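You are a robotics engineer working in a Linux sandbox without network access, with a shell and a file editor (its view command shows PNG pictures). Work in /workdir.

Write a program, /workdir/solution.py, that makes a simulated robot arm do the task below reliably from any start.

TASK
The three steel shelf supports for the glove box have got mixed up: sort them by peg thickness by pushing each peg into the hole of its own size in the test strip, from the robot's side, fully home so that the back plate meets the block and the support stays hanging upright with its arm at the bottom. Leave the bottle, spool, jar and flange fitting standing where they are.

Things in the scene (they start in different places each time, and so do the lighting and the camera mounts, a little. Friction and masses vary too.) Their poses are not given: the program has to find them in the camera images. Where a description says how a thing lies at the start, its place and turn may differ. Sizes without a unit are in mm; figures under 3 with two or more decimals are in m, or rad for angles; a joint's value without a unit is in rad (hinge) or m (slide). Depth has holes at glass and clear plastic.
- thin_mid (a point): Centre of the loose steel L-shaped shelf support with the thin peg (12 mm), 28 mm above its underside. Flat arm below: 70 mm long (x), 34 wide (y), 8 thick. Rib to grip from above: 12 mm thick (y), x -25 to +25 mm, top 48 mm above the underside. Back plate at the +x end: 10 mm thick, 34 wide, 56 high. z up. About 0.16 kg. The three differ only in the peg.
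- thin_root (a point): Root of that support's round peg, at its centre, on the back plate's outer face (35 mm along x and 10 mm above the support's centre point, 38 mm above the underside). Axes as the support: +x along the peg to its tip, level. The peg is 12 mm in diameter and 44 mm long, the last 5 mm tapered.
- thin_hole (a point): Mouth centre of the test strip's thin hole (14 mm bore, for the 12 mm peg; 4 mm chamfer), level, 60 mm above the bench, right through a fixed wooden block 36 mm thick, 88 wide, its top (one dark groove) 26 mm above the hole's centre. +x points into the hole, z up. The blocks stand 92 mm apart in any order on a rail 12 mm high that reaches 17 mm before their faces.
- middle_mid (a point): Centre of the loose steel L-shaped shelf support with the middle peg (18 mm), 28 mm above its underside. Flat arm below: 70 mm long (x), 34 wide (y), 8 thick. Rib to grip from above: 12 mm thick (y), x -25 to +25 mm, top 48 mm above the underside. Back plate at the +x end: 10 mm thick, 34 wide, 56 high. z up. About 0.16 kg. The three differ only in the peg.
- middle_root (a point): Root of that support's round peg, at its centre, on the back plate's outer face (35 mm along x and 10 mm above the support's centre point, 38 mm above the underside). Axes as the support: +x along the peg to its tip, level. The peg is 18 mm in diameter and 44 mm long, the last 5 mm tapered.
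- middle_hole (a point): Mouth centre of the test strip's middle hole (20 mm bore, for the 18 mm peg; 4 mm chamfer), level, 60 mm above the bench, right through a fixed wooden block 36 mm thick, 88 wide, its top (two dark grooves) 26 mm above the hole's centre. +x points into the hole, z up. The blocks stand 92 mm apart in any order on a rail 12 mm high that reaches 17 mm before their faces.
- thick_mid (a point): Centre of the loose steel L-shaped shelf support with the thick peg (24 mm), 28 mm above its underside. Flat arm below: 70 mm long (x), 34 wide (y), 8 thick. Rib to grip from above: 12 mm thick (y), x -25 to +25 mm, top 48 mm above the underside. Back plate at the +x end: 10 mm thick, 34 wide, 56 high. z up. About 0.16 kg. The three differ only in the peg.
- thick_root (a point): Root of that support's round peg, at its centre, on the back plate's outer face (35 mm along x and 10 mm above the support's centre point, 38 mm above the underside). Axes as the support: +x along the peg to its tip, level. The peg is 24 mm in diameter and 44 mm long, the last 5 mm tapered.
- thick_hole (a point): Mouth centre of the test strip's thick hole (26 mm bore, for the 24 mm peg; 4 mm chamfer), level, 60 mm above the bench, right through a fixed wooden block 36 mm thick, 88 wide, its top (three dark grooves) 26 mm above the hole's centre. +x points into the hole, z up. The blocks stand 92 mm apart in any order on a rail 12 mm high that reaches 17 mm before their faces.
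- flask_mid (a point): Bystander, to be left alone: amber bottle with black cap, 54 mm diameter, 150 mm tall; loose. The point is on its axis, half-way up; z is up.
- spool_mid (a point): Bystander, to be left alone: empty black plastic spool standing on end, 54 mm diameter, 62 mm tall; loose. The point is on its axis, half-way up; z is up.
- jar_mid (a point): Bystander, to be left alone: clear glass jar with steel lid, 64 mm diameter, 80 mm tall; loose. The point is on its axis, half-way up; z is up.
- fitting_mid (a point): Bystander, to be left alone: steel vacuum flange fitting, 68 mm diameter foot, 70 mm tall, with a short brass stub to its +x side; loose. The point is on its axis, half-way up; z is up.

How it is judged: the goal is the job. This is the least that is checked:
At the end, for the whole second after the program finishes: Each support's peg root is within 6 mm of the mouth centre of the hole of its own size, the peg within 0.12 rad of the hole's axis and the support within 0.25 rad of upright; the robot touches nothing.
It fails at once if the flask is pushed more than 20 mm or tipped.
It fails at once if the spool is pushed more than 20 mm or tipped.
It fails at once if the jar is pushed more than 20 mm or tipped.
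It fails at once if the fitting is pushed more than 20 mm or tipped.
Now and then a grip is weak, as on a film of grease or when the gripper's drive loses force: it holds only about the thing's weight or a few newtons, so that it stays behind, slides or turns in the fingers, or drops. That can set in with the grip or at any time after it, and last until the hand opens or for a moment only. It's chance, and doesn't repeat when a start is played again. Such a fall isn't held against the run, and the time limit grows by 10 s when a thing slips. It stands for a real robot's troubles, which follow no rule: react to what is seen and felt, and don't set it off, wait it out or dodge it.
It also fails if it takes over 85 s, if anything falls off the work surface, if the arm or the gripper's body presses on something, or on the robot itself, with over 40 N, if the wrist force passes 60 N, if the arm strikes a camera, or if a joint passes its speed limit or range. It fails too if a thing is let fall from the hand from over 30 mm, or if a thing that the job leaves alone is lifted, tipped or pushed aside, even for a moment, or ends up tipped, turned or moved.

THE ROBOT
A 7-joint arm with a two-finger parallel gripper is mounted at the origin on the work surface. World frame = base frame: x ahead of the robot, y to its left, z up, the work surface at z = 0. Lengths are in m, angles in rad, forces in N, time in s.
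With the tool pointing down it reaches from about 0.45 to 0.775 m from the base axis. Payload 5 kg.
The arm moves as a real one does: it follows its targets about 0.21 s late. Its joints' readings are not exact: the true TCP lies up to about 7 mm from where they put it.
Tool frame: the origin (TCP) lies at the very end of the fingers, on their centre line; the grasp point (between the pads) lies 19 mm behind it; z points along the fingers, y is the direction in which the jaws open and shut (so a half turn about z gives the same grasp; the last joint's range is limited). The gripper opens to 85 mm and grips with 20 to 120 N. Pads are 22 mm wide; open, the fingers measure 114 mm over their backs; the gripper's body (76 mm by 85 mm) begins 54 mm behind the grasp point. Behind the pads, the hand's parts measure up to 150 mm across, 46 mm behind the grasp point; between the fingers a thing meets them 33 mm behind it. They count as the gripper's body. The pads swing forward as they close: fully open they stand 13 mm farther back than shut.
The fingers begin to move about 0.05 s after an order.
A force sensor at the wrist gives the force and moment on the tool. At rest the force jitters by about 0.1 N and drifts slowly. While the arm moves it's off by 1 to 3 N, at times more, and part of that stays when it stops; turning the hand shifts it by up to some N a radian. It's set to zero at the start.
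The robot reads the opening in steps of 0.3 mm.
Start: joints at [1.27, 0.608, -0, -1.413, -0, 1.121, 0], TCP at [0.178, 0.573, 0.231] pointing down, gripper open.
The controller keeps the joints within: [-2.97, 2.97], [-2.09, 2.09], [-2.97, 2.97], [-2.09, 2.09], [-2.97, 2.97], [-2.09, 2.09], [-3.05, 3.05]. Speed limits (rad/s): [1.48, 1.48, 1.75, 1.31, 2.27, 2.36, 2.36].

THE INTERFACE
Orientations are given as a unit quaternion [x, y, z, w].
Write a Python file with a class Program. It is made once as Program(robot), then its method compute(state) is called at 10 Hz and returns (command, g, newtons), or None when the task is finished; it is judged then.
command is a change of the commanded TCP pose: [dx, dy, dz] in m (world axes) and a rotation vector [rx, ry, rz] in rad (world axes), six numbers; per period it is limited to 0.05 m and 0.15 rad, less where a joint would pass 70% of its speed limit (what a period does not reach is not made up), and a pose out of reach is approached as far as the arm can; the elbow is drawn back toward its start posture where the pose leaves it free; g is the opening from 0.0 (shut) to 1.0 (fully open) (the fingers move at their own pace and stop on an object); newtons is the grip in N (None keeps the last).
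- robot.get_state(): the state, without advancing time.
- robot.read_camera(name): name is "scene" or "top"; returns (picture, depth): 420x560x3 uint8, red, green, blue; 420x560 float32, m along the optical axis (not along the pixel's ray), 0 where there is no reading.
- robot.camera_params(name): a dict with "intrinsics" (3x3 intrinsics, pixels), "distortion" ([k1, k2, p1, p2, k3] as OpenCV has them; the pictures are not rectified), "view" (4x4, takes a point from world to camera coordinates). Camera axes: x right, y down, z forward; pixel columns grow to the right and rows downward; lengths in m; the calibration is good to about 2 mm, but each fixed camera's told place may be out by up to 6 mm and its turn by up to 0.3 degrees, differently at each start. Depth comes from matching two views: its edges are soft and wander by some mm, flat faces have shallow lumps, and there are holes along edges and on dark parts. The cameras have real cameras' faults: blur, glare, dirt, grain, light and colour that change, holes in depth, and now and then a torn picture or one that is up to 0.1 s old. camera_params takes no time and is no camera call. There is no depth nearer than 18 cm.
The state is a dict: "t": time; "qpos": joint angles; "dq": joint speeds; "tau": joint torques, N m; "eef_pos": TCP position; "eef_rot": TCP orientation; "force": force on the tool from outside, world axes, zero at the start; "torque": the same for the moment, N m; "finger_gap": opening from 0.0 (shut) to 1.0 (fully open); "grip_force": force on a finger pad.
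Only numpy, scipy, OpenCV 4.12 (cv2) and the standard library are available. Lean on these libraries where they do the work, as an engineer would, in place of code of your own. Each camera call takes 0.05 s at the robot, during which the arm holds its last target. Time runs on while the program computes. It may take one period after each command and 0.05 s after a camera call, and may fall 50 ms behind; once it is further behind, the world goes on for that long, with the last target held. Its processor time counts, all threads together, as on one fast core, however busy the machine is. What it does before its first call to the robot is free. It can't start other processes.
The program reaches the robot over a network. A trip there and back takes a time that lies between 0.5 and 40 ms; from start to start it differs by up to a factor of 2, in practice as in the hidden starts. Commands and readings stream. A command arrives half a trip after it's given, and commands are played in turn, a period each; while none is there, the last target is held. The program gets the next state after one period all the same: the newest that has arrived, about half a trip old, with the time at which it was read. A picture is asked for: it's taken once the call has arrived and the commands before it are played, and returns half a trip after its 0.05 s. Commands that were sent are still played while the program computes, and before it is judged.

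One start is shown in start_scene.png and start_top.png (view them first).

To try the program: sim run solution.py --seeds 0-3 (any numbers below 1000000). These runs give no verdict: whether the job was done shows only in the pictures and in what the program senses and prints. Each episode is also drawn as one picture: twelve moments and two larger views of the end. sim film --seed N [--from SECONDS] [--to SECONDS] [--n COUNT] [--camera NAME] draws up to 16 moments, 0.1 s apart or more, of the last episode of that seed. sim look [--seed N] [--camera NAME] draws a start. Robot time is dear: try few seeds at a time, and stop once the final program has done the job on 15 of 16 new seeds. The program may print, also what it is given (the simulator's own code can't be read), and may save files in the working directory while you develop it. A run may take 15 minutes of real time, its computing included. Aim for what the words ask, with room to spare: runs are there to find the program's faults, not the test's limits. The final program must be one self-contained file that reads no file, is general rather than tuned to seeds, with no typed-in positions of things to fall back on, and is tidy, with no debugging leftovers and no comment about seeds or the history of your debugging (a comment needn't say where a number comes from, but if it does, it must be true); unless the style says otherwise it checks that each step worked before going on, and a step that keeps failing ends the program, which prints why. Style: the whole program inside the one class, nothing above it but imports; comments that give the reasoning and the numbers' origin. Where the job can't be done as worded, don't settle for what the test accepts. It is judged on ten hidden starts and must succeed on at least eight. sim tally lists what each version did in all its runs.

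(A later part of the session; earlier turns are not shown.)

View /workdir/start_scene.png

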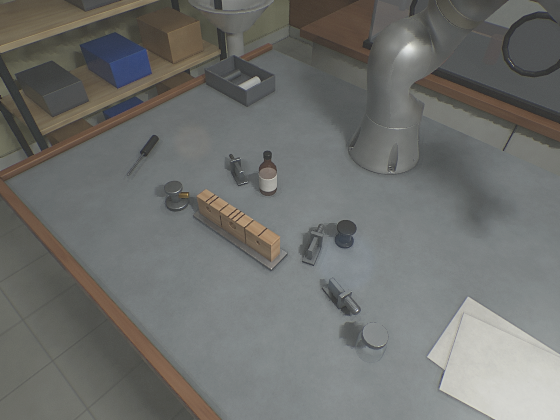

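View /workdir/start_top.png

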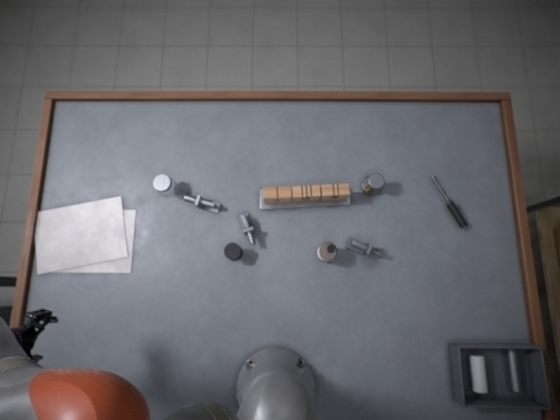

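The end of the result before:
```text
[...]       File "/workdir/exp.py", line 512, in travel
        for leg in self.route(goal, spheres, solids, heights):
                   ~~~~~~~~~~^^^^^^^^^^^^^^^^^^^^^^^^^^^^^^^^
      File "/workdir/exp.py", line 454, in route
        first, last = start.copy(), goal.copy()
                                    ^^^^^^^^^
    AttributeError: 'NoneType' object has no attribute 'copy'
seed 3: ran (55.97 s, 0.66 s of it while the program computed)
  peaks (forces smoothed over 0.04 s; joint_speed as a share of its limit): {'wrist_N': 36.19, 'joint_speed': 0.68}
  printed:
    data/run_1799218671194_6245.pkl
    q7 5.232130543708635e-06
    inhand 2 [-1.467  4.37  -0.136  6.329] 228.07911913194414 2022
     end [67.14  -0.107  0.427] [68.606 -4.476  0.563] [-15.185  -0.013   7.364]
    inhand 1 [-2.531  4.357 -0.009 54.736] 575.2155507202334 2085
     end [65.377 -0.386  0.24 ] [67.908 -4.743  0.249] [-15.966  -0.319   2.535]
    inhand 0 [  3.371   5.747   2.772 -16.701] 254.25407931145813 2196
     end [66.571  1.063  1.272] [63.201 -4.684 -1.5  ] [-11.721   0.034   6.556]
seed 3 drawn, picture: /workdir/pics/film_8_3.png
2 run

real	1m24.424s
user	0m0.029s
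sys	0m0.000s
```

View /workdir/pics/film_8_3.png

```bash
cd /workdir; cat > lg.py <<'E'
import pickle,sys,numpy as np
np.set_printoptions(precision=1,suppress=True,linewidth=220,floatmode='fixed',sign=' ')
log,notes=pickle.load(open(sys.argv[1],'rb'));t0,t1=float(sys.argv[2]),float(sys.argv[3])
A=np.eye(3);base=np.zeros(3)
for i,(s,pl,g) in enumerate(log):
    for j,k,v in notes:
        if j==i and k=='phase':
            if 'A' in v:A,base=v['A'],v['base']
            if t0<=s['t']<=t1:print('--',v['p'])
    if t0<=s['t']<=t1 and pl is not None: print('%.2f'%s['t'],(pl[:3]-base)@A*1e3,(s['eef_pos']-base)@A*1e3,'F',s['force']@A,'M',s['torque']@A*100,'gap %.1f %.0f dq %.3f'%(s['finger_gap']*85,s['grip_force'],abs(s['dq']).max()))
E
python3 lg.py data/run_1799218671194_6245.pkl 0 22
```

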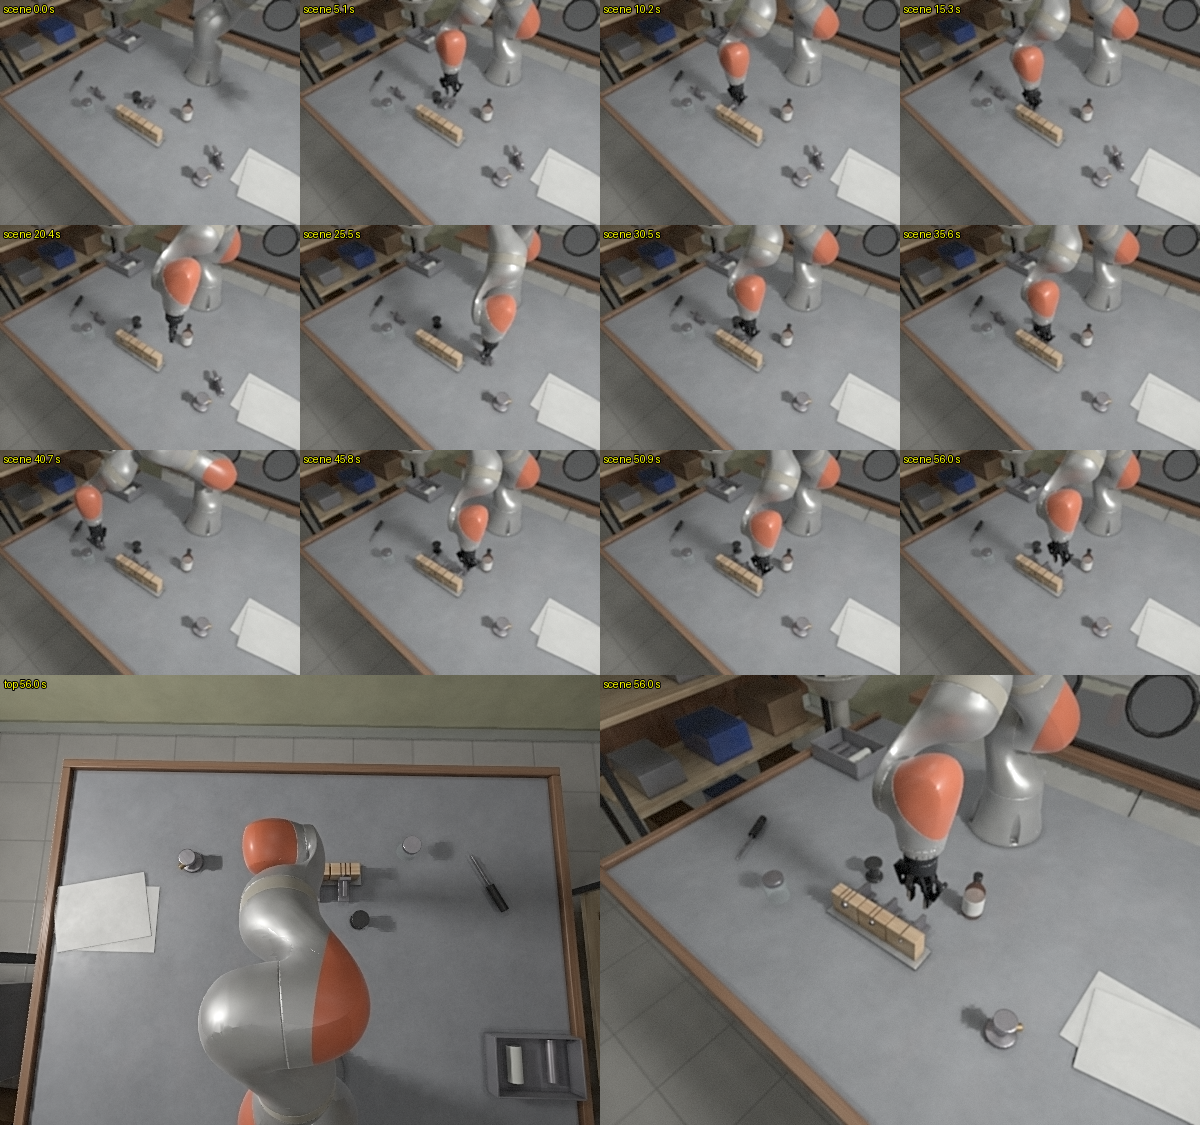

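```text
-- go2
0.00 [ 182.6  564.0  231.3] [ 177.8  573.1  231.3] F [ 0.0  0.0  0.0] M [-0.2 -0.3 -0.5] gap 85.0 0 dq 0.003
1.73 [ 192.2  545.8  231.3] [ 177.9  572.9  231.3] F [-0.1  0.5  0.1] M [ 3.2  1.4  0.1] gap 83.7 0 dq 0.025
1.83 [ 206.6  518.5  231.3] [ 179.3  569.9  231.3] F [-0.9  0.3 -0.2] M [ 6.5  5.0  0.1] gap 70.7 0 dq 0.159
1.93 [ 221.0  491.2  231.3] [ 184.2  561.2  231.3] F [-1.0  0.5 -0.6] M [ 8.9  5.6  0.1] gap 56.5 0 dq 0.338
2.03 [ 235.5  463.9  231.3] [ 193.2  545.0  231.4] F [-2.2  1.6 -0.0] M [ 5.7  4.1 -0.4] gap 41.2 0 dq 0.507
2.13 [ 249.9  436.6  231.3] [ 205.4  523.2  231.5] F [-1.0 -0.2  0.4] M [ 3.0  2.2 -0.4] gap 36.0 0 dq 0.574
2.23 [ 264.3  409.3  231.3] [ 219.0  498.4  231.7] F [ 0.2 -0.3  0.3] M [ 1.8  1.2 -0.0] gap 36.0 0 dq 0.577
2.33 [ 278.8  382.0  231.3] [ 233.2  472.2  231.7] F [ 0.6  1.0 -0.5] M [ 1.2  1.2  0.4] gap 36.0 0 dq 0.555
2.43 [ 293.2  354.7  231.3] [ 247.6  445.3  231.7] F [-0.3 -0.8  1.4] M [-1.1  1.1 -0.0] gap 36.0 0 dq 0.528
2.53 [ 307.6  327.4  231.3] [ 262.1  418.2  231.7] F [-0.6 -0.6  0.5] M [-0.4  1.2  0.6] gap 36.0 0 dq 0.573
2.63 [ 322.1  300.1  231.3] [ 276.5  390.9  231.6] F [ 1.5  0.2 -2.1] M [-1.2  1.1 -0.5] gap 36.0 0 dq 0.602
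2.73 [ 336.5  272.8  231.3] [ 290.9  363.6  231.6] F [ 1.0  0.5  0.2] M [-0.6  0.5  0.7] gap 36.0 0 dq 0.642
2.83 [ 348.5  244.6  231.3] [ 305.4  336.3  231.5] F [ 0.3  0.2  0.5] M [-1.0 -0.5 -0.3] gap 36.0 0 dq 0.674
2.93 [ 358.0  215.5  231.3] [ 319.8  309.1  231.5] F [-0.5 -0.2 -1.1] M [ 0.5 -0.7  0.2] gap 36.0 0 dq 0.669
3.03 [ 365.0  185.4  231.3] [ 333.4  281.5  231.5] F [-0.3 -0.6 -1.2] M [ 0.7 -1.6 -0.3] gap 36.0 0 dq 0.543
3.13 [ 371.7  155.3  231.3] [ 345.5  253.2  231.4] F [-0.4  0.5 -0.5] M [-0.3 -1.6  1.5] gap 36.0 0 dq 0.451
3.23 [ 378.5  125.2  231.3] [ 355.5  224.1  231.4] F [ 0.5 -0.9 -0.4] M [ 0.1 -2.1  0.6] gap 36.0 0 dq 0.415
3.33 [ 385.3   95.1  231.3] [ 363.9  194.5  231.4] F [ 1.1 -1.9 -0.6] M [-0.3 -0.6  0.6] gap 36.0 0 dq 0.408
3.43 [ 392.1   64.9  231.3] [ 371.4  164.6  231.4] F [-1.8  0.1  0.5] M [-0.3  0.1 -0.8] gap 36.0 0 dq 0.417
3.53 [ 398.9   34.8  231.3] [ 378.5  134.6  231.4] F [-0.7  1.0 -0.5] M [-0.8 -0.3 -0.5] gap 36.0 0 dq 0.465
3.63 [ 405.6    4.7  231.3] [ 385.4  104.7  231.4] F [ 0.8 -0.8 -0.7] M [-1.3  0.6 -0.5] gap 36.0 0 dq 0.489
3.73 [412.4 -25.4 231.3] [ 392.2   74.7  231.3] F [ 0.3 -0.7  1.0] M [ 0.0 -1.3 -0.4] gap 36.0 0 dq 0.487
3.83 [419.2 -55.5 231.3] [ 398.9   44.8  231.3] F [ 0.9  0.6 -0.6] M [-1.7 -0.1  0.0] gap 36.0 0 dq 0.524
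3.93 [423.7 -75.6 231.3] [ 405.7   14.8  231.2] F [ 0.7  0.3  0.9] M [-2.6 -0.7  0.1] gap 36.0 0 dq 0.539
4.03 [426.0 -85.7 231.3] [412.4 -15.0 231.3] F [ 1.1 -2.5 -0.2] M [-5.5 -1.2 -0.4] gap 36.0 0 dq 0.494
4.13 [426.0 -85.7 223.4] [418.1 -41.9 231.3] F [ 1.4 -2.2 -1.3] M [-9.4 -1.7 -1.4] gap 36.0 0 dq 0.396
4.23 [426.0 -85.7 207.5] [422.1 -62.5 231.1] F [ 1.9 -2.3 -0.5] M [-11.4  -2.1  -1.3] gap 36.0 0 dq 0.286
4.33 [426.0 -85.7 183.7] [424.4 -74.8 228.6] F [ 0.0 -3.6  0.0] M [-9.0 -1.4 -1.9] gap 36.0 0 dq 0.215
4.43 [426.0 -85.7 159.9] [425.5 -80.8 220.8] F [-0.2 -1.5  1.8] M [-5.7 -0.7 -0.9] gap 36.0 0 dq 0.258
4.53 [426.0 -85.7 136.1] [426.3 -83.5 206.6] F [-0.4 -0.6  0.1] M [-3.8 -0.5 -0.6] gap 36.0 0 dq 0.418
4.63 [426.0 -85.7 112.3] [426.8 -84.5 187.4] F [-0.8 -0.3  0.2] M [-2.5 -0.4  0.0] gap 36.0 0 dq 0.501
4.73 [426.0 -85.7  88.4] [427.1 -85.0 165.7] F [ 0.7 -0.6 -0.8] M [-3.2 -0.4 -0.5] gap 36.0 0 dq 0.543
4.83 [426.0 -85.7  64.6] [427.3 -85.2 142.8] F [-0.2  0.4 -1.4] M [-2.3 -1.0 -0.3] gap 36.0 0 dq 0.555
4.93 [426.0 -85.7  40.8] [427.4 -85.4 119.4] F [ 0.3 -0.6 -1.2] M [-1.9  0.6 -0.3] gap 36.0 0 dq 0.557
5.03 [426.0 -85.7  24.9] [427.4 -85.5  95.8] F [ 0.7 -1.0 -1.6] M [-2.0 -0.5 -1.1] gap 36.0 0 dq 0.552
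5.13 [426.0 -85.7  17.0] [427.4 -85.7  72.2] F [ 1.2 -1.0 -1.2] M [-2.5 -0.2 -1.0] gap 36.0 0 dq 0.527
5.23 [426.0 -85.7  17.0] [427.0 -85.9  51.0] F [-0.0 -2.7 -1.1] M [-2.1  0.1 -1.0] gap 36.0 0 dq 0.430
5.33 [426.0 -85.7  17.0] [426.6 -85.9  34.9] F [ 0.5 -0.9 -1.7] M [-2.1 -0.1 -0.8] gap 36.0 0 dq 0.289
5.43 [426.0 -85.7  17.0] [426.2 -85.8  25.3] F [ 0.4 -0.9 -0.8] M [-1.7 -0.0 -0.7] gap 36.0 0 dq 0.157
5.53 [426.0 -85.7  17.0] [426.0 -85.8  20.7] F [ 0.3 -0.8 -1.1] M [-1.7 -0.6 -0.9] gap 36.0 0 dq 0.101
5.63 [426.0 -85.7  17.0] [426.0 -85.7  18.6] F [ 0.5 -1.0 -0.6] M [-3.3 -0.8 -1.7] gap 36.0 0 dq 0.083
5.73 [426.0 -85.7  17.0] [425.9 -85.7  17.7] F [ 0.4 -1.0 -0.1] M [-2.4 -0.9 -1.2] gap 36.0 0 dq 0.092
5.83 [426.0 -85.7  17.0] [425.9 -85.7  17.3] F [ 0.7 -1.1 -0.3] M [-1.7 -1.7  0.0] gap 36.0 0 dq 0.088
5.93 [426.0 -85.7  17.0] [426.0 -85.7  17.1] F [ 0.6 -0.9 -0.4] M [-1.3 -1.0 -0.4] gap 36.0 0 dq 0.094
6.03 [426.0 -85.7  17.0] [425.9 -85.7  17.0] F [ 0.5 -0.9 -0.3] M [-2.8 -0.3 -0.6] gap 36.0 0 dq 0.087
6.13 [426.0 -85.7  17.0] [426.0 -85.7  17.0] F [ 0.5 -0.9 -0.3] M [-1.0  0.0 -1.0] gap 36.0 0 dq 0.089
-- close
6.23 [426.0 -85.7  17.0] [426.0 -85.7  17.0] F [ 0.5 -0.9 -0.4] M [-2.1  0.2 -0.6] gap 36.0 0 dq 0.086
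6.33 [426.0 -85.7  17.0] [426.0 -85.7  17.0] F [ 0.6 -1.0 -0.4] M [-2.5 -0.9 -1.3] gap 34.7 0 dq 0.084
6.43 [426.0 -85.7  17.0] [425.9 -85.7  17.0] F [ 0.6 -0.9 -0.3] M [-1.3 -1.4 -2.0] gap 20.4 0 dq 0.081
6.53 [426.0 -85.7  17.0] [426.1 -85.7  17.2] F [-0.8 -0.9  9.1] M [-11.5  23.8  -0.1] gap 10.7 97 dq 0.075
6.63 [426.0 -85.7  17.0] [426.1 -85.7  17.1] F [-0.6 -0.5 10.5] M [-11.6  19.1  -1.6] gap 10.7 97 dq 0.034
6.73 [426.0 -85.7  17.0] [426.1 -85.7  17.2] F [-0.6 -0.6 10.5] M [-12.0  19.9  -1.0] gap 10.7 97 dq 0.021
6.83 [426.0 -85.7  17.0] [426.1 -85.8  17.2] F [-1.0 -1.0 10.6] M [-21.3  21.4  -0.5] gap 10.7 97 dq 0.007
6.93 [426.0 -85.7  17.0] [426.1 -85.8  17.2] F [-1.1 -1.6 10.8] M [-35.8  27.4  -1.8] gap 10.7 97 dq 0.004
-- carry
7.03 [426.0 -85.7  25.1] [426.1 -85.8  17.2] F [-1.2 -1.7 10.7] M [-36.7  27.0  -1.9] gap 10.7 97 dq 0.004
7.13 [426.0 -85.7  41.3] [426.1 -85.7  17.3] F [ 0.9 -0.7 -2.9] M [-2.4  1.2 -1.0] gap 10.7 97 dq 0.017
7.23 [426.0 -85.7  65.7] [425.8 -85.6  19.8] F [ 0.9 -1.2 -3.6] M [-3.3  2.1  0.5] gap 10.7 97 dq 0.116
7.33 [426.0 -85.7  81.9] [425.9 -85.6  27.7] F [-0.8 -1.5 -3.3] M [-3.7  2.8 -1.1] gap 10.7 97 dq 0.261
7.43 [426.0 -85.7  90.0] [426.2 -85.6  42.1] F [ 0.5 -1.1 -3.3] M [-2.8  2.9 -1.5] gap 10.7 97 dq 0.382
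7.53 [433.0 -89.2  90.0] [426.5 -85.6  59.0] F [ 2.0 -1.5 -1.6] M [-3.3  1.7 -0.5] gap 10.7 97 dq 0.372
7.63 [447.1 -96.3  90.0] [426.7 -85.7  73.3] F [-0.2 -0.2 -0.9] M [-0.7  5.7 -0.8] gap 10.7 97 dq 0.279
7.73 [ 468.3 -107.0   90.0] [428.8 -86.8  82.1] F [-0.9 -1.0 -1.0] M [ 0.7 11.0 -0.8] gap 10.7 97 dq 0.212
7.83 [ 482.4 -114.1   90.0] [435.5 -90.3  86.4] F [-1.0 -1.3 -1.4] M [  1.9  11.2   0.5] gap 10.7 97 dq 0.311
7.93 [ 489.5 -117.6   90.0] [448.1 -96.6  88.4] F [-1.3 -0.1 -0.9] M [-1.2  4.3 -0.9] gap 10.7 97 dq 0.465
8.03 [ 489.5 -117.6   81.5] [ 462.8 -104.0   89.3] F [ 0.5 -2.0 -1.8] M [-5.0 -1.7 -0.8] gap 10.7 97 dq 0.460
8.13 [ 489.5 -117.6   64.5] [ 475.2 -110.3   89.5] F [ 0.7 -2.7 -1.3] M [-7.5 -5.0 -2.1] gap 10.7 97 dq 0.335
8.23 [ 489.5 -117.6   47.5] [ 482.9 -114.2   87.0] F [ 0.4 -1.2 -0.4] M [-5.9 -3.2 -1.6] gap 10.7 97 dq 0.179
8.33 [ 489.5 -117.6   39.0] [ 486.8 -116.2   79.0] F [ 0.8 -1.7 -0.8] M [-4.2 -1.5 -1.6] gap 10.7 97 dq 0.244
8.43 [ 489.5 -117.6   39.0] [ 488.5 -117.1   66.5] F [ 0.6 -1.9 -1.4] M [-3.9  1.0 -1.1] gap 10.7 97 dq 0.272
8.53 [ 489.5 -117.6   39.0] [ 489.1 -117.5   54.2] F [ 0.3 -1.6 -3.3] M [-3.1  1.9 -1.1] gap 10.7 97 dq 0.213
8.63 [ 489.5 -117.6   39.0] [ 489.2 -117.6   46.2] F [ 0.0 -1.0 -2.8] M [-2.7  2.7 -0.7] gap 10.7 97 dq 0.115
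8.73 [ 489.5 -117.6   39.0] [ 489.3 -117.6   42.2] F [ 0.0 -0.7 -2.8] M [-1.8  2.8 -0.9] gap 10.7 97 dq 0.066
8.83 [ 489.5 -117.6   39.0] [ 489.4 -117.6   40.4] F [-0.2 -0.8 -2.1] M [-2.2  1.3 -0.9] gap 10.7 97 dq 0.053
8.93 [ 489.5 -117.6   39.0] [ 489.4 -117.6   39.6] F [ 0.1 -1.1 -2.1] M [-2.7  3.3 -1.0] gap 10.7 97 dq 0.051
9.03 [ 489.5 -117.6   39.0] [ 489.4 -117.6   39.2] F [ 0.2 -0.8 -2.3] M [-3.1  1.6 -0.7] gap 10.7 97 dq 0.054
9.13 [ 489.5 -117.6   39.0] [ 489.4 -117.6   39.1] F [ 0.2 -1.0 -2.2] M [-2.1  3.0 -0.7] gap 10.7 97 dq 0.053
9.23 [ 489.5 -117.6   39.0] [ 489.4 -117.6   39.0] F [ 0.0 -1.0 -2.1] M [-2.3  3.5 -1.2] gap 10.7 97 dq 0.050
9.33 [ 489.5 -117.6   39.0] [ 489.4 -117.6   39.0] F [ 0.0 -1.0 -2.0] M [-2.6  2.9  0.1] gap 10.7 97 dq 0.048
-- insert
9.43 [ 3.7  2.9 -0.1] [-1.5  4.4 -0.2] F [-0.1 -0.9 -2.0] M [-2.3  3.6 -1.1] gap 10.7 97 dq 0.045
9.87 [ 8.8  1.5 -0.0] [-1.5  4.3 -0.2] F [-0.5 -0.7 -2.0] M [-0.8  4.7 -1.3] gap 10.7 97 dq 0.017
9.97 [14.0 -0.0  0.0] [ 0.2  3.9 -0.2] F [-0.5 -1.4 -2.2] M [-2.5  5.3 -0.9] gap 10.7 97 dq 0.082
10.07 [14.0 -0.0  0.0] [ 3.5  3.0 -0.1] F [-0.1 -0.4 -2.3] M [-1.6  4.7 -1.3] gap 10.7 97 dq 0.122
10.17 [14.0 -0.0  0.0] [ 7.8  1.8 -0.1] F [ 0.2 -1.1 -2.1] M [-4.3 -0.2 -0.5] gap 10.7 97 dq 0.129
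10.27 [14.0 -0.0  0.0] [11.0  0.9 -0.1] F [ 0.6 -2.0 -2.1] M [-4.3  0.8 -1.1] gap 10.7 97 dq 0.075
10.37 [14.0 -0.0  0.0] [12.6  0.4 -0.1] F [-0.4 -1.2 -2.4] M [-4.6  2.2 -1.2] gap 10.7 97 dq 0.043
10.47 [14.0 -0.0  0.0] [13.4  0.2 -0.1] F [-0.5 -1.2 -2.3] M [-3.0  3.2 -1.3] gap 10.7 97 dq 0.042
10.57 [14.0 -0.0  0.0] [13.7  0.1 -0.0] F [-0.4 -1.0 -2.2] M [-3.1  2.7 -0.6] gap 10.7 97 dq 0.044
10.67 [14.0 -0.0  0.0] [13.8  0.0 -0.1] F [-0.3 -1.2 -2.3] M [-3.0  2.7 -0.6] gap 10.7 97 dq 0.043
10.77 [14.0 -0.0  0.0] [13.9  0.0 -0.0] F [-0.3 -1.1 -2.3] M [-2.9  4.1 -0.9] gap 10.7 97 dq 0.042
10.87 [14.0 -0.0  0.0] [13.9  0.0 -0.1] F [-0.3 -1.2 -2.4] M [-2.8  3.2 -1.6] gap 10.7 97 dq 0.041
10.97 [14.0 -0.0  0.0] [13.9  0.0 -0.0] F [-0.3 -1.1 -2.2] M [-3.3  3.2 -1.4] gap 10.7 97 dq 0.037
11.07 [ 14.9   0.0   0.0] [14.0  0.0 -0.0] F [-0.3 -1.1 -2.3] M [-2.1  1.7 -0.3] gap 10.7 97 dq 0.035
11.17 [15.8  0.0 -0.0] [14.0  0.0 -0.0] F [-0.4 -1.1 -2.3] M [-3.1  4.1 -0.8] gap 10.7 97 dq 0.033
11.27 [16.7  0.0 -0.0] [14.2  0.0 -0.0] F [-0.5 -1.1 -2.4] M [-1.9  3.4 -1.0] gap 10.7 97 dq 0.033
11.37 [17.6  0.0 -0.0] [14.8  0.0 -0.0] F [-0.2 -1.0 -2.3] M [-2.8  2.9 -1.8] gap 10.7 97 dq 0.031
11.47 [18.5  0.0 -0.0] [15.6  0.0 -0.0] F [-0.5 -1.0 -2.6] M [-1.8  3.5 -1.7] gap 10.7 97 dq 0.032
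11.57 [19.3  0.0 -0.0] [16.4  0.0 -0.0] F [-0.5 -0.9 -2.3] M [-1.9  3.8  0.2] gap 10.7 97 dq 0.032
11.67 [20.2  0.0 -0.0] [17.3  0.0 -0.0] F [-0.2 -1.1 -2.5] M [-2.7  3.8 -0.2] gap 10.7 97 dq 0.029
11.77 [21.1  0.0 -0.0] [18.1  0.0 -0.1] F [-0.4 -1.3 -2.4] M [-2.6  3.4 -0.7] gap 10.7 97 dq 0.027
11.87 [22.0  0.0 -0.0] [19.0  0.0 -0.1] F [ 0.1 -1.1 -2.5] M [-3.2  3.0 -1.5] gap 10.7 97 dq 0.031
11.97 [22.9  0.0 -0.0] [19.9  0.0 -0.1] F [ 0.0 -0.9 -2.4] M [-2.4  2.4 -0.9] gap 10.7 97 dq 0.031
12.07 [23.8  0.0 -0.0] [20.8  0.0 -0.1] F [-0.2 -1.3 -2.4] M [-2.0  3.7 -0.5] gap 10.7 97 dq 0.028
12.17 [24.7  0.0 -0.0] [21.7  0.0 -0.1] F [ 0.0 -1.2 -2.3] M [-2.7  3.1 -0.8] gap 10.7 97 dq 0.029
12.27 [25.6  0.0 -0.0] [22.6  0.0 -0.1] F [-0.1 -1.1 -2.1] M [-3.0  3.6 -2.5] gap 10.7 97 dq 0.029
12.37 [26.5  0.0 -0.0] [23.5  0.0 -0.1] F [-0.1 -1.3 -2.2] M [-2.5  2.9 -1.3] gap 10.7 97 dq 0.027
12.47 [27.4 -0.0 -0.0] [24.4  0.0 -0.1] F [-0.2 -1.3 -2.3] M [-2.6  2.5 -0.3] gap 10.7 97 dq 0.029
12.57 [28.3 -0.0 -0.0] [25.3  0.0 -0.1] F [ 0.0 -1.1 -2.1] M [-2.1  2.8 -1.6] gap 10.7 97 dq 0.023
12.67 [29.2 -0.0 -0.0] [26.2  0.0 -0.1] F [-0.0 -1.1 -2.2] M [-2.7  3.0 -0.6] gap 10.7 97 dq 0.027
12.77 [30.1 -0.0 -0.0] [27.1  0.0 -0.1] F [-0.2 -1.3 -2.2] M [-3.1  2.5 -1.0] gap 10.7 97 dq 0.029
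12.87 [31.0 -0.0 -0.0] [28.0  0.0 -0.1] F [-0.3 -1.0 -2.1] M [-2.9  2.3 -1.3] gap 10.7 97 dq 0.029
12.97 [31.9 -0.0 -0.0] [28.9  0.0 -0.1] F [ 0.2 -1.1 -2.3] M [-2.7  3.0 -0.2] gap 10.7 97 dq 0.029
13.07 [32.8 -0.0 -0.0] [29.8  0.0 -0.1] F [-0.1 -1.0 -2.3] M [-2.9  3.1 -0.1] gap 10.7 97 dq 0.029
13.17 [33.7 -0.0 -0.0] [30.7  0.0 -0.1] F [-0.2 -1.0 -2.2] M [-3.2  3.0  0.1] gap 10.7 97 dq 0.030
13.27 [34.6 -0.0 -0.0] [31.6  0.0 -0.1] F [-0.4 -1.4 -2.5] M [-3.1  2.2 -1.6] gap 10.7 97 dq 0.029
13.37 [35.5 -0.0 -0.0] [32.5  0.0 -0.1] F [ 0.0 -1.3 -2.1] M [-2.3  3.0 -1.5] gap 10.7 97 dq 0.027
13.47 [36.4 -0.0 -0.0] [33.4  0.0 -0.1] F [ 0.1 -1.1 -2.2] M [-2.6  3.5 -0.8] gap 10.7 97 dq 0.026
13.57 [37.3 -0.0 -0.0] [34.3 -0.0 -0.1] F [-0.2 -1.0 -2.6] M [-1.8  2.5 -0.7] gap 10.7 97 dq 0.028
13.67 [38.2 -0.0 -0.0] [35.2  0.0 -0.1] F [ 0.2 -1.1 -2.2] M [-2.5  2.0 -1.4] gap 10.7 97 dq 0.028
13.77 [39.1 -0.0 -0.0] [36.1 -0.0 -0.1] F [-0.4 -1.4 -1.8] M [-2.9  2.8 -1.0] gap 10.7 97 dq 0.028
13.87 [40.0 -0.0 -0.0] [37.0 -0.0 -0.1] F [-0.2 -1.3 -2.1] M [-2.5  1.9 -0.6] gap 10.7 97 dq 0.028
13.97 [40.9 -0.0 -0.0] [37.9 -0.0 -0.1] F [-0.2 -1.0 -2.0] M [-3.6  3.4  0.4] gap 10.7 97 dq 0.027
14.07 [41.8 -0.0  0.0] [38.8 -0.0 -0.1] F [-0.7 -0.9 -1.9] M [-3.3  2.7 -1.0] gap 10.7 97 dq 0.029
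14.17 [42.7 -0.0  0.0] [39.7 -0.0 -0.1] F [-0.3 -0.8 -2.0] M [-2.2  2.2 -0.5] gap 10.7 97 dq 0.028
14.27 [ 43.6   0.0   0.0] [40.6 -0.0 -0.0] F [-0.3 -0.8 -2.2] M [-3.6  2.9 -0.1] gap 10.7 97 dq 0.027
14.37 [ 44.5   0.0   0.0] [41.5 -0.0 -0.0] F [ 0.1 -1.1 -2.1] M [-2.7  3.7 -0.9] gap 10.7 97 dq 0.030
14.47 [ 45.4   0.0   0.0] [42.4  0.0 -0.0] F [ 0.0 -1.1 -2.0] M [-2.9  3.7 -0.5] gap 10.7 97 dq 0.027
14.57 [46.3 -0.0  0.0] [43.3  0.0 -0.0] F [-0.2 -1.3 -2.1] M [-2.3  2.8 -1.1] gap 10.7 97 dq 0.026
14.67 [ 47.2   0.0   0.0] [44.2  0.0 -0.0] F [-0.3 -1.1 -2.3] M [-2.4  2.5 -1.4] gap 10.7 97 dq 0.028
14.77 [ 48.1   0.0   0.0] [45.1  0.0 -0.0] F [-0.7 -0.9 -2.3] M [-2.0  3.8 -1.1] gap 10.7 97 dq 0.028
14.87 [ 49.0   0.0   0.0] [46.0  0.0 -0.0] F [-0.5 -1.3 -2.1] M [-2.5  2.7 -0.3] gap 10.7 97 dq 0.029
14.97 [ 49.8   0.0   0.0] [46.9  0.0 -0.0] F [-0.5 -0.9 -2.3] M [-2.3  3.4 -0.7] gap 10.7 97 dq 0.033
15.07 [50.7 -0.0  0.0] [47.7  0.0 -0.0] F [-0.6 -1.6 -2.3] M [-4.5  3.0 -0.6] gap 10.7 97 dq 0.028
15.17 [51.6 -0.0  0.1] [48.6  0.0 -0.0] F [-0.0 -1.1 -1.8] M [-2.5  2.6 -1.0] gap 10.7 97 dq 0.029
15.27 [52.5 -0.0  0.1] [49.5  0.0 -0.0] F [-0.3 -1.3 -2.0] M [-3.2  3.2 -0.4] gap 10.7 97 dq 0.028
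15.37 [53.4 -0.0  0.1] [50.4  0.0 -0.0] F [ 0.2 -1.1 -1.8] M [-3.8  2.2 -1.1] gap 10.7 97 dq 0.025
15.47 [54.3 -0.0  0.1] [ 51.3   0.0   0.0] F [ 0.1 -1.3 -2.2] M [-3.5  2.8 -0.6] gap 10.7 97 dq 0.026
15.57 [55.2 -0.0  0.1] [52.2 -0.0  0.0] F [ 0.1 -1.5 -2.3] M [-2.3  3.2 -1.8] gap 10.7 97 dq 0.027
15.67 [56.1 -0.0  0.1] [53.1 -0.0  0.0] F [ 0.6 -1.0 -1.8] M [-2.6  1.5  0.2] gap 10.7 97 dq 0.029
15.77 [57.0 -0.0  0.1] [54.0 -0.0  0.0] F [ 0.6 -1.2 -2.3] M [-3.5  2.3 -1.8] gap 10.7 97 dq 0.028
15.87 [57.9 -0.0  0.1] [54.9 -0.0  0.0] F [ 0.4 -1.4 -2.2] M [-3.0  2.0 -0.2] gap 10.7 97 dq 0.028
15.97 [58.8 -0.1  0.1] [55.8 -0.0  0.0] F [ 0.4 -1.6 -1.8] M [-2.6  2.3 -0.6] gap 10.7 97 dq 0.034
16.07 [59.7 -0.1  0.1] [56.7 -0.0  0.0] F [-0.2 -1.4 -2.5] M [-3.0  2.4 -1.0] gap 10.7 97 dq 0.029
16.17 [60.6 -0.1  0.1] [57.6 -0.0  0.0] F [-0.0 -1.4 -2.0] M [-3.0  2.3 -1.6] gap 10.7 97 dq 0.028
16.27 [61.5 -0.1  0.1] [58.5 -0.0  0.0] F [-0.0 -1.2 -1.6] M [-2.9  3.0 -1.0] gap 10.7 97 dq 0.027
16.37 [62.4 -0.1  0.1] [59.4 -0.1  0.1] F [-0.2 -1.5 -1.8] M [-3.3  2.5 -0.9] gap 10.7 97 dq 0.032
16.47 [63.3 -0.1  0.1] [60.3 -0.1  0.1] F [-0.2 -1.4 -2.0] M [-2.9  2.9 -0.9] gap 10.7 97 dq 0.032
16.57 [64.2 -0.1  0.2] [61.2 -0.1  0.1] F [-0.0 -1.3 -1.9] M [-2.2  1.9 -1.5] gap 10.7 97 dq 0.032
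16.67 [65.1 -0.1  0.2] [62.1 -0.1  0.1] F [-0.4 -1.4 -1.9] M [-2.0  3.3 -0.4] gap 10.7 97 dq 0.031
16.77 [66.0 -0.1  0.2] [63.0 -0.1  0.1] F [-0.4 -1.3 -2.2] M [-3.3  4.3 -0.8] gap 10.7 97 dq 0.031
16.87 [66.9 -0.1  0.2] [63.9 -0.1  0.1] F [-0.4 -1.0 -2.5] M [-2.7  4.2 -1.9] gap 10.7 97 dq 0.027
16.97 [67.4 -0.1  0.2] [64.6 -0.1  0.1] F [-6.0 -1.0 -1.0] M [-3.7 99.8  2.4] gap 10.7 97 dq 0.033
17.07 [67.1 -0.1  0.4] [64.7 -0.1 -0.1] F [-15.5  -1.1   5.1] M [ -6.4 270.6   2.0] gap 10.7 98 dq 0.034
17.17 [67.1 -0.1  0.4] [64.8 -0.1 -0.1] F [-23.5  -1.1  11.1] M [ -3.6 418.5   3.9] gap 10.7 99 dq 0.023
17.27 [67.1 -0.1  0.4] [64.8 -0.1 -0.1] F [-26.5  -1.6  11.3] M [-16.2 471.2   4.1] gap 10.7 99 dq 0.010
17.37 [67.1 -0.1  0.4] [64.8 -0.1 -0.1] F [-27.4  -2.0  10.2] M [-24.3 483.8   5.9] gap 10.7 99 dq 0.006
17.47 [67.1 -0.1  0.4] [64.8 -0.1 -0.1] F [-27.6  -2.0   9.5] M [-25.7 486.4   4.4] gap 10.7 99 dq 0.004
-- open
17.57 [67.1 -0.1  0.4] [64.8 -0.1 -0.1] F [-27.6  -2.0   9.2] M [-26.8 487.2   6.3] gap 10.7 99 dq 0.006
17.67 [67.1 -0.1  0.4] [64.8 -0.1 -0.1] F [-16.0  -2.5  -4.6] M [-21.8 184.0  -6.0] gap 12.0 5 dq 0.135
17.77 [67.1 -0.1  0.4] [67.1 -0.1  0.4] F [ 0.5 -0.8 -0.1] M [-2.0  0.2 -0.8] gap 26.3 0 dq 0.006
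17.87 [67.1 -0.1  0.4] [67.1 -0.1  0.4] F [ 0.1 -0.9 -0.4] M [-2.1  0.8 -0.1] gap 36.0 0 dq 0.007
17.97 [67.1 -0.1  0.4] [67.1 -0.1  0.4] F [ 0.1 -0.9 -0.3] M [-1.7  0.4 -0.2] gap 36.0 0 dq 0.007
18.07 [67.1 -0.1  0.4] [67.1 -0.1  0.4] F [ 0.1 -1.0 -0.2] M [-1.4 -1.0 -0.7] gap 36.0 0 dq 0.005
18.17 [67.1 -0.1  8.8] [67.2 -0.1  0.4] F [ 0.2 -0.9 -0.3] M [-1.5  0.5 -0.6] gap 36.0 0 dq 0.005
18.27 [67.1 -0.1 25.4] [67.1 -0.1  0.6] F [ 0.3 -0.7 -1.1] M [-2.4  0.3 -0.7] gap 36.0 0 dq 0.018
18.37 [67.1 -0.1 50.4] [67.0 -0.1  3.3] F [ 0.1 -0.9 -1.6] M [-2.5 -0.4 -0.7] gap 36.0 0 dq 0.093
18.47 [67.1 -0.1 75.4] [67.1 -0.1 11.4] F [-0.3 -0.5 -2.4] M [-3.1 -0.2 -0.7] gap 36.0 0 dq 0.200
18.57 [67.1 -0.1 92.1] [67.3 -0.2 26.3] F [ 0.8 -0.8 -1.3] M [-3.4 -0.5 -1.0] gap 36.0 0 dq 0.323
18.67 [ 67.1  -0.1 100.4] [67.6 -0.2 46.3] F [-1.1 -0.3 -0.1] M [-3.2  0.8 -1.1] gap 36.0 0 dq 0.377
-- go1
18.77 [ 67.1  -0.1 107.2] [67.8 -0.3 66.4] F [-0.4 -0.8  0.3] M [-1.7 -1.2 -0.4] gap 36.0 0 dq 0.341
18.87 [ 67.1  -0.1 120.6] [67.8 -0.3 82.5] F [-0.5 -0.9  0.7] M [-2.9  0.1 -1.1] gap 36.0 0 dq 0.258
18.97 [ 67.1  -0.1 134.1] [67.6 -0.2 94.3] F [ 0.1 -0.6  0.0] M [-3.0  0.7 -1.0] gap 36.0 0 dq 0.214
19.07 [ 67.1  -0.1 140.9] [ 67.4  -0.2 105.4] F [ 0.7 -1.5 -0.5] M [-2.9  0.6 -1.1] gap 36.0 0 dq 0.227
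19.17 [  66.7    9.0  140.9] [ 67.4  -0.2 117.4] F [ 0.6 -1.6 -0.7] M [-4.2  0.3 -1.6] gap 36.0 0 dq 0.234
19.27 [  65.9   27.2  140.9] [  67.4    0.0  128.1] F [-0.2 -2.1  1.3] M [-7.2 -0.1 -1.2] gap 36.0 0 dq 0.176
19.37 [  64.6   54.4  140.9] [  67.2    2.9  134.9] F [-0.3 -3.1  0.3] M [-10.3   1.5  -0.2] gap 36.0 0 dq 0.321
19.47 [  63.4   81.7  140.9] [  66.8   11.7  138.2] F [ 0.3 -3.2 -0.6] M [-12.5   0.7  -0.9] gap 36.0 0 dq 0.715
19.57 [  62.1  109.0  140.9] [  66.3   28.1  139.7] F [ 1.0 -1.6  0.6] M [-8.8  0.1  0.2] gap 36.0 0 dq 1.118
19.67 [  60.9  136.3  140.9] [  65.6   50.3  140.3] F [ 0.4 -1.2  0.5] M [-4.9 -0.6 -0.7] gap 36.0 0 dq 1.364
19.77 [  59.6  163.5  140.9] [  64.6   75.2  140.6] F [ 0.8 -3.5  1.3] M [-4.5  0.6 -1.4] gap 36.0 0 dq 1.480
19.87 [  58.4  190.8  140.9] [  63.6  101.5  140.7] F [ 0.5 -1.6 -0.3] M [-3.0 -1.0 -0.1] gap 36.0 0 dq 1.547
19.97 [  57.1  218.1  140.9] [  62.5  128.3  140.8] F [-1.7 -1.9  0.9] M [-2.9 -1.2 -0.4] gap 36.0 0 dq 1.577
20.07 [  55.9  245.4  140.9] [  61.2  155.3  140.8] F [ 0.9 -1.4 -1.2] M [-3.0  0.2 -1.1] gap 36.0 0 dq 1.591
20.17 [  54.6  272.6  140.9] [  60.0  182.4  140.8] F [-0.9 -2.2 -2.6] M [-3.7  1.2 -1.8] gap 36.0 0 dq 1.598
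20.27 [  53.3  299.9  140.9] [  58.8  209.6  140.8] F [ 0.2 -2.0 -0.3] M [-1.6 -0.1 -0.4] gap 36.0 0 dq 1.600
20.37 [  52.1  327.2  140.9] [  57.5  236.8  140.8] F [-1.5 -1.4 -1.3] M [-1.4  0.6 -0.8] gap 36.0 0 dq 1.595
20.47 [  50.8  354.5  140.9] [  56.3  264.0  140.8] F [-0.9 -2.9  0.7] M [-2.0  1.4 -0.4] gap 36.0 0 dq 1.593
20.57 [  49.6  381.7  140.9] [  55.1  291.2  140.8] F [ 0.7 -2.2 -0.1] M [-3.0  1.1 -0.3] gap 36.0 0 dq 1.588
20.67 [  48.3  409.0  140.9] [  53.9  318.4  140.9] F [-1.4 -3.1 -0.6] M [-4.0  1.2 -0.5] gap 36.0 0 dq 1.578
20.77 [  47.1  436.3  140.9] [  52.7  345.6  140.8] F [-2.7 -2.9 -1.6] M [-2.4  0.6 -0.2] gap 36.0 0 dq 1.567
20.87 [  45.8  463.6  140.9] [  51.5  372.8  140.9] F [-0.6 -1.2  0.6] M [-2.5  1.0 -0.5] gap 36.0 0 dq 1.562
20.97 [  44.6  490.8  140.9] [  50.3  400.1  140.9] F [-0.7 -1.1 -1.0] M [-2.1  0.4  0.3] gap 36.0 0 dq 1.553
21.07 [  43.7  509.0  140.9] [  49.1  427.3  141.0] F [-2.2 -1.8 -1.4] M [-2.1  0.4 -0.3] gap 36.0 0 dq 1.543
21.17 [  43.3  518.1  140.9] [  47.9  454.5  141.0] F [ 0.1 -0.6 -0.1] M [ 1.1  0.9 -0.3] gap 36.0 0 dq 1.481
21.27 [  43.3  518.1  133.1] [  46.5  478.9  141.0] F [-0.8  1.2 -0.9] M [ 6.2  2.0 -0.2] gap 36.0 0 dq 1.231
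21.37 [  43.3  518.1  117.6] [  45.2  497.5  140.9] F [-1.9  0.8  0.1] M [ 8.2  0.2 -0.5] gap 36.0 0 dq 0.854
21.47 [  43.3  518.1   94.3] [  44.3  508.7  138.2] F [-1.5  1.0  1.2] M [ 4.8  2.9 -1.1] gap 36.0 0 dq 0.460
21.57 [  43.3  518.1   71.0] [  44.0  513.9  130.7] F [-2.1 -0.3  1.8] M [ 0.1  1.3  0.4] gap 36.0 0 dq 0.227
21.67 [  43.3  518.1   47.7] [  43.8  516.5  116.7] F [-1.9 -0.8  1.3] M [ 0.6  0.8  0.1] gap 36.0 0 dq 0.289
21.77 [  43.3  518.1   24.4] [  43.9  517.6   97.9] F [-0.6 -0.7  0.7] M [-0.8  1.6 -0.3] gap 36.0 0 dq 0.354
21.87 [  43.3  518.1    1.1] [  43.9  518.1   76.7] F [-0.4 -1.6  0.2] M [-1.9  0.9  0.4] gap 36.0 0 dq 0.372
21.97 [ 43.3 518.1 -14.4] [  44.0  518.3   54.3] F [-1.8 -0.0 -0.2] M [-1.2  2.0 -0.2] gap 36.0 0 dq 0.370
```

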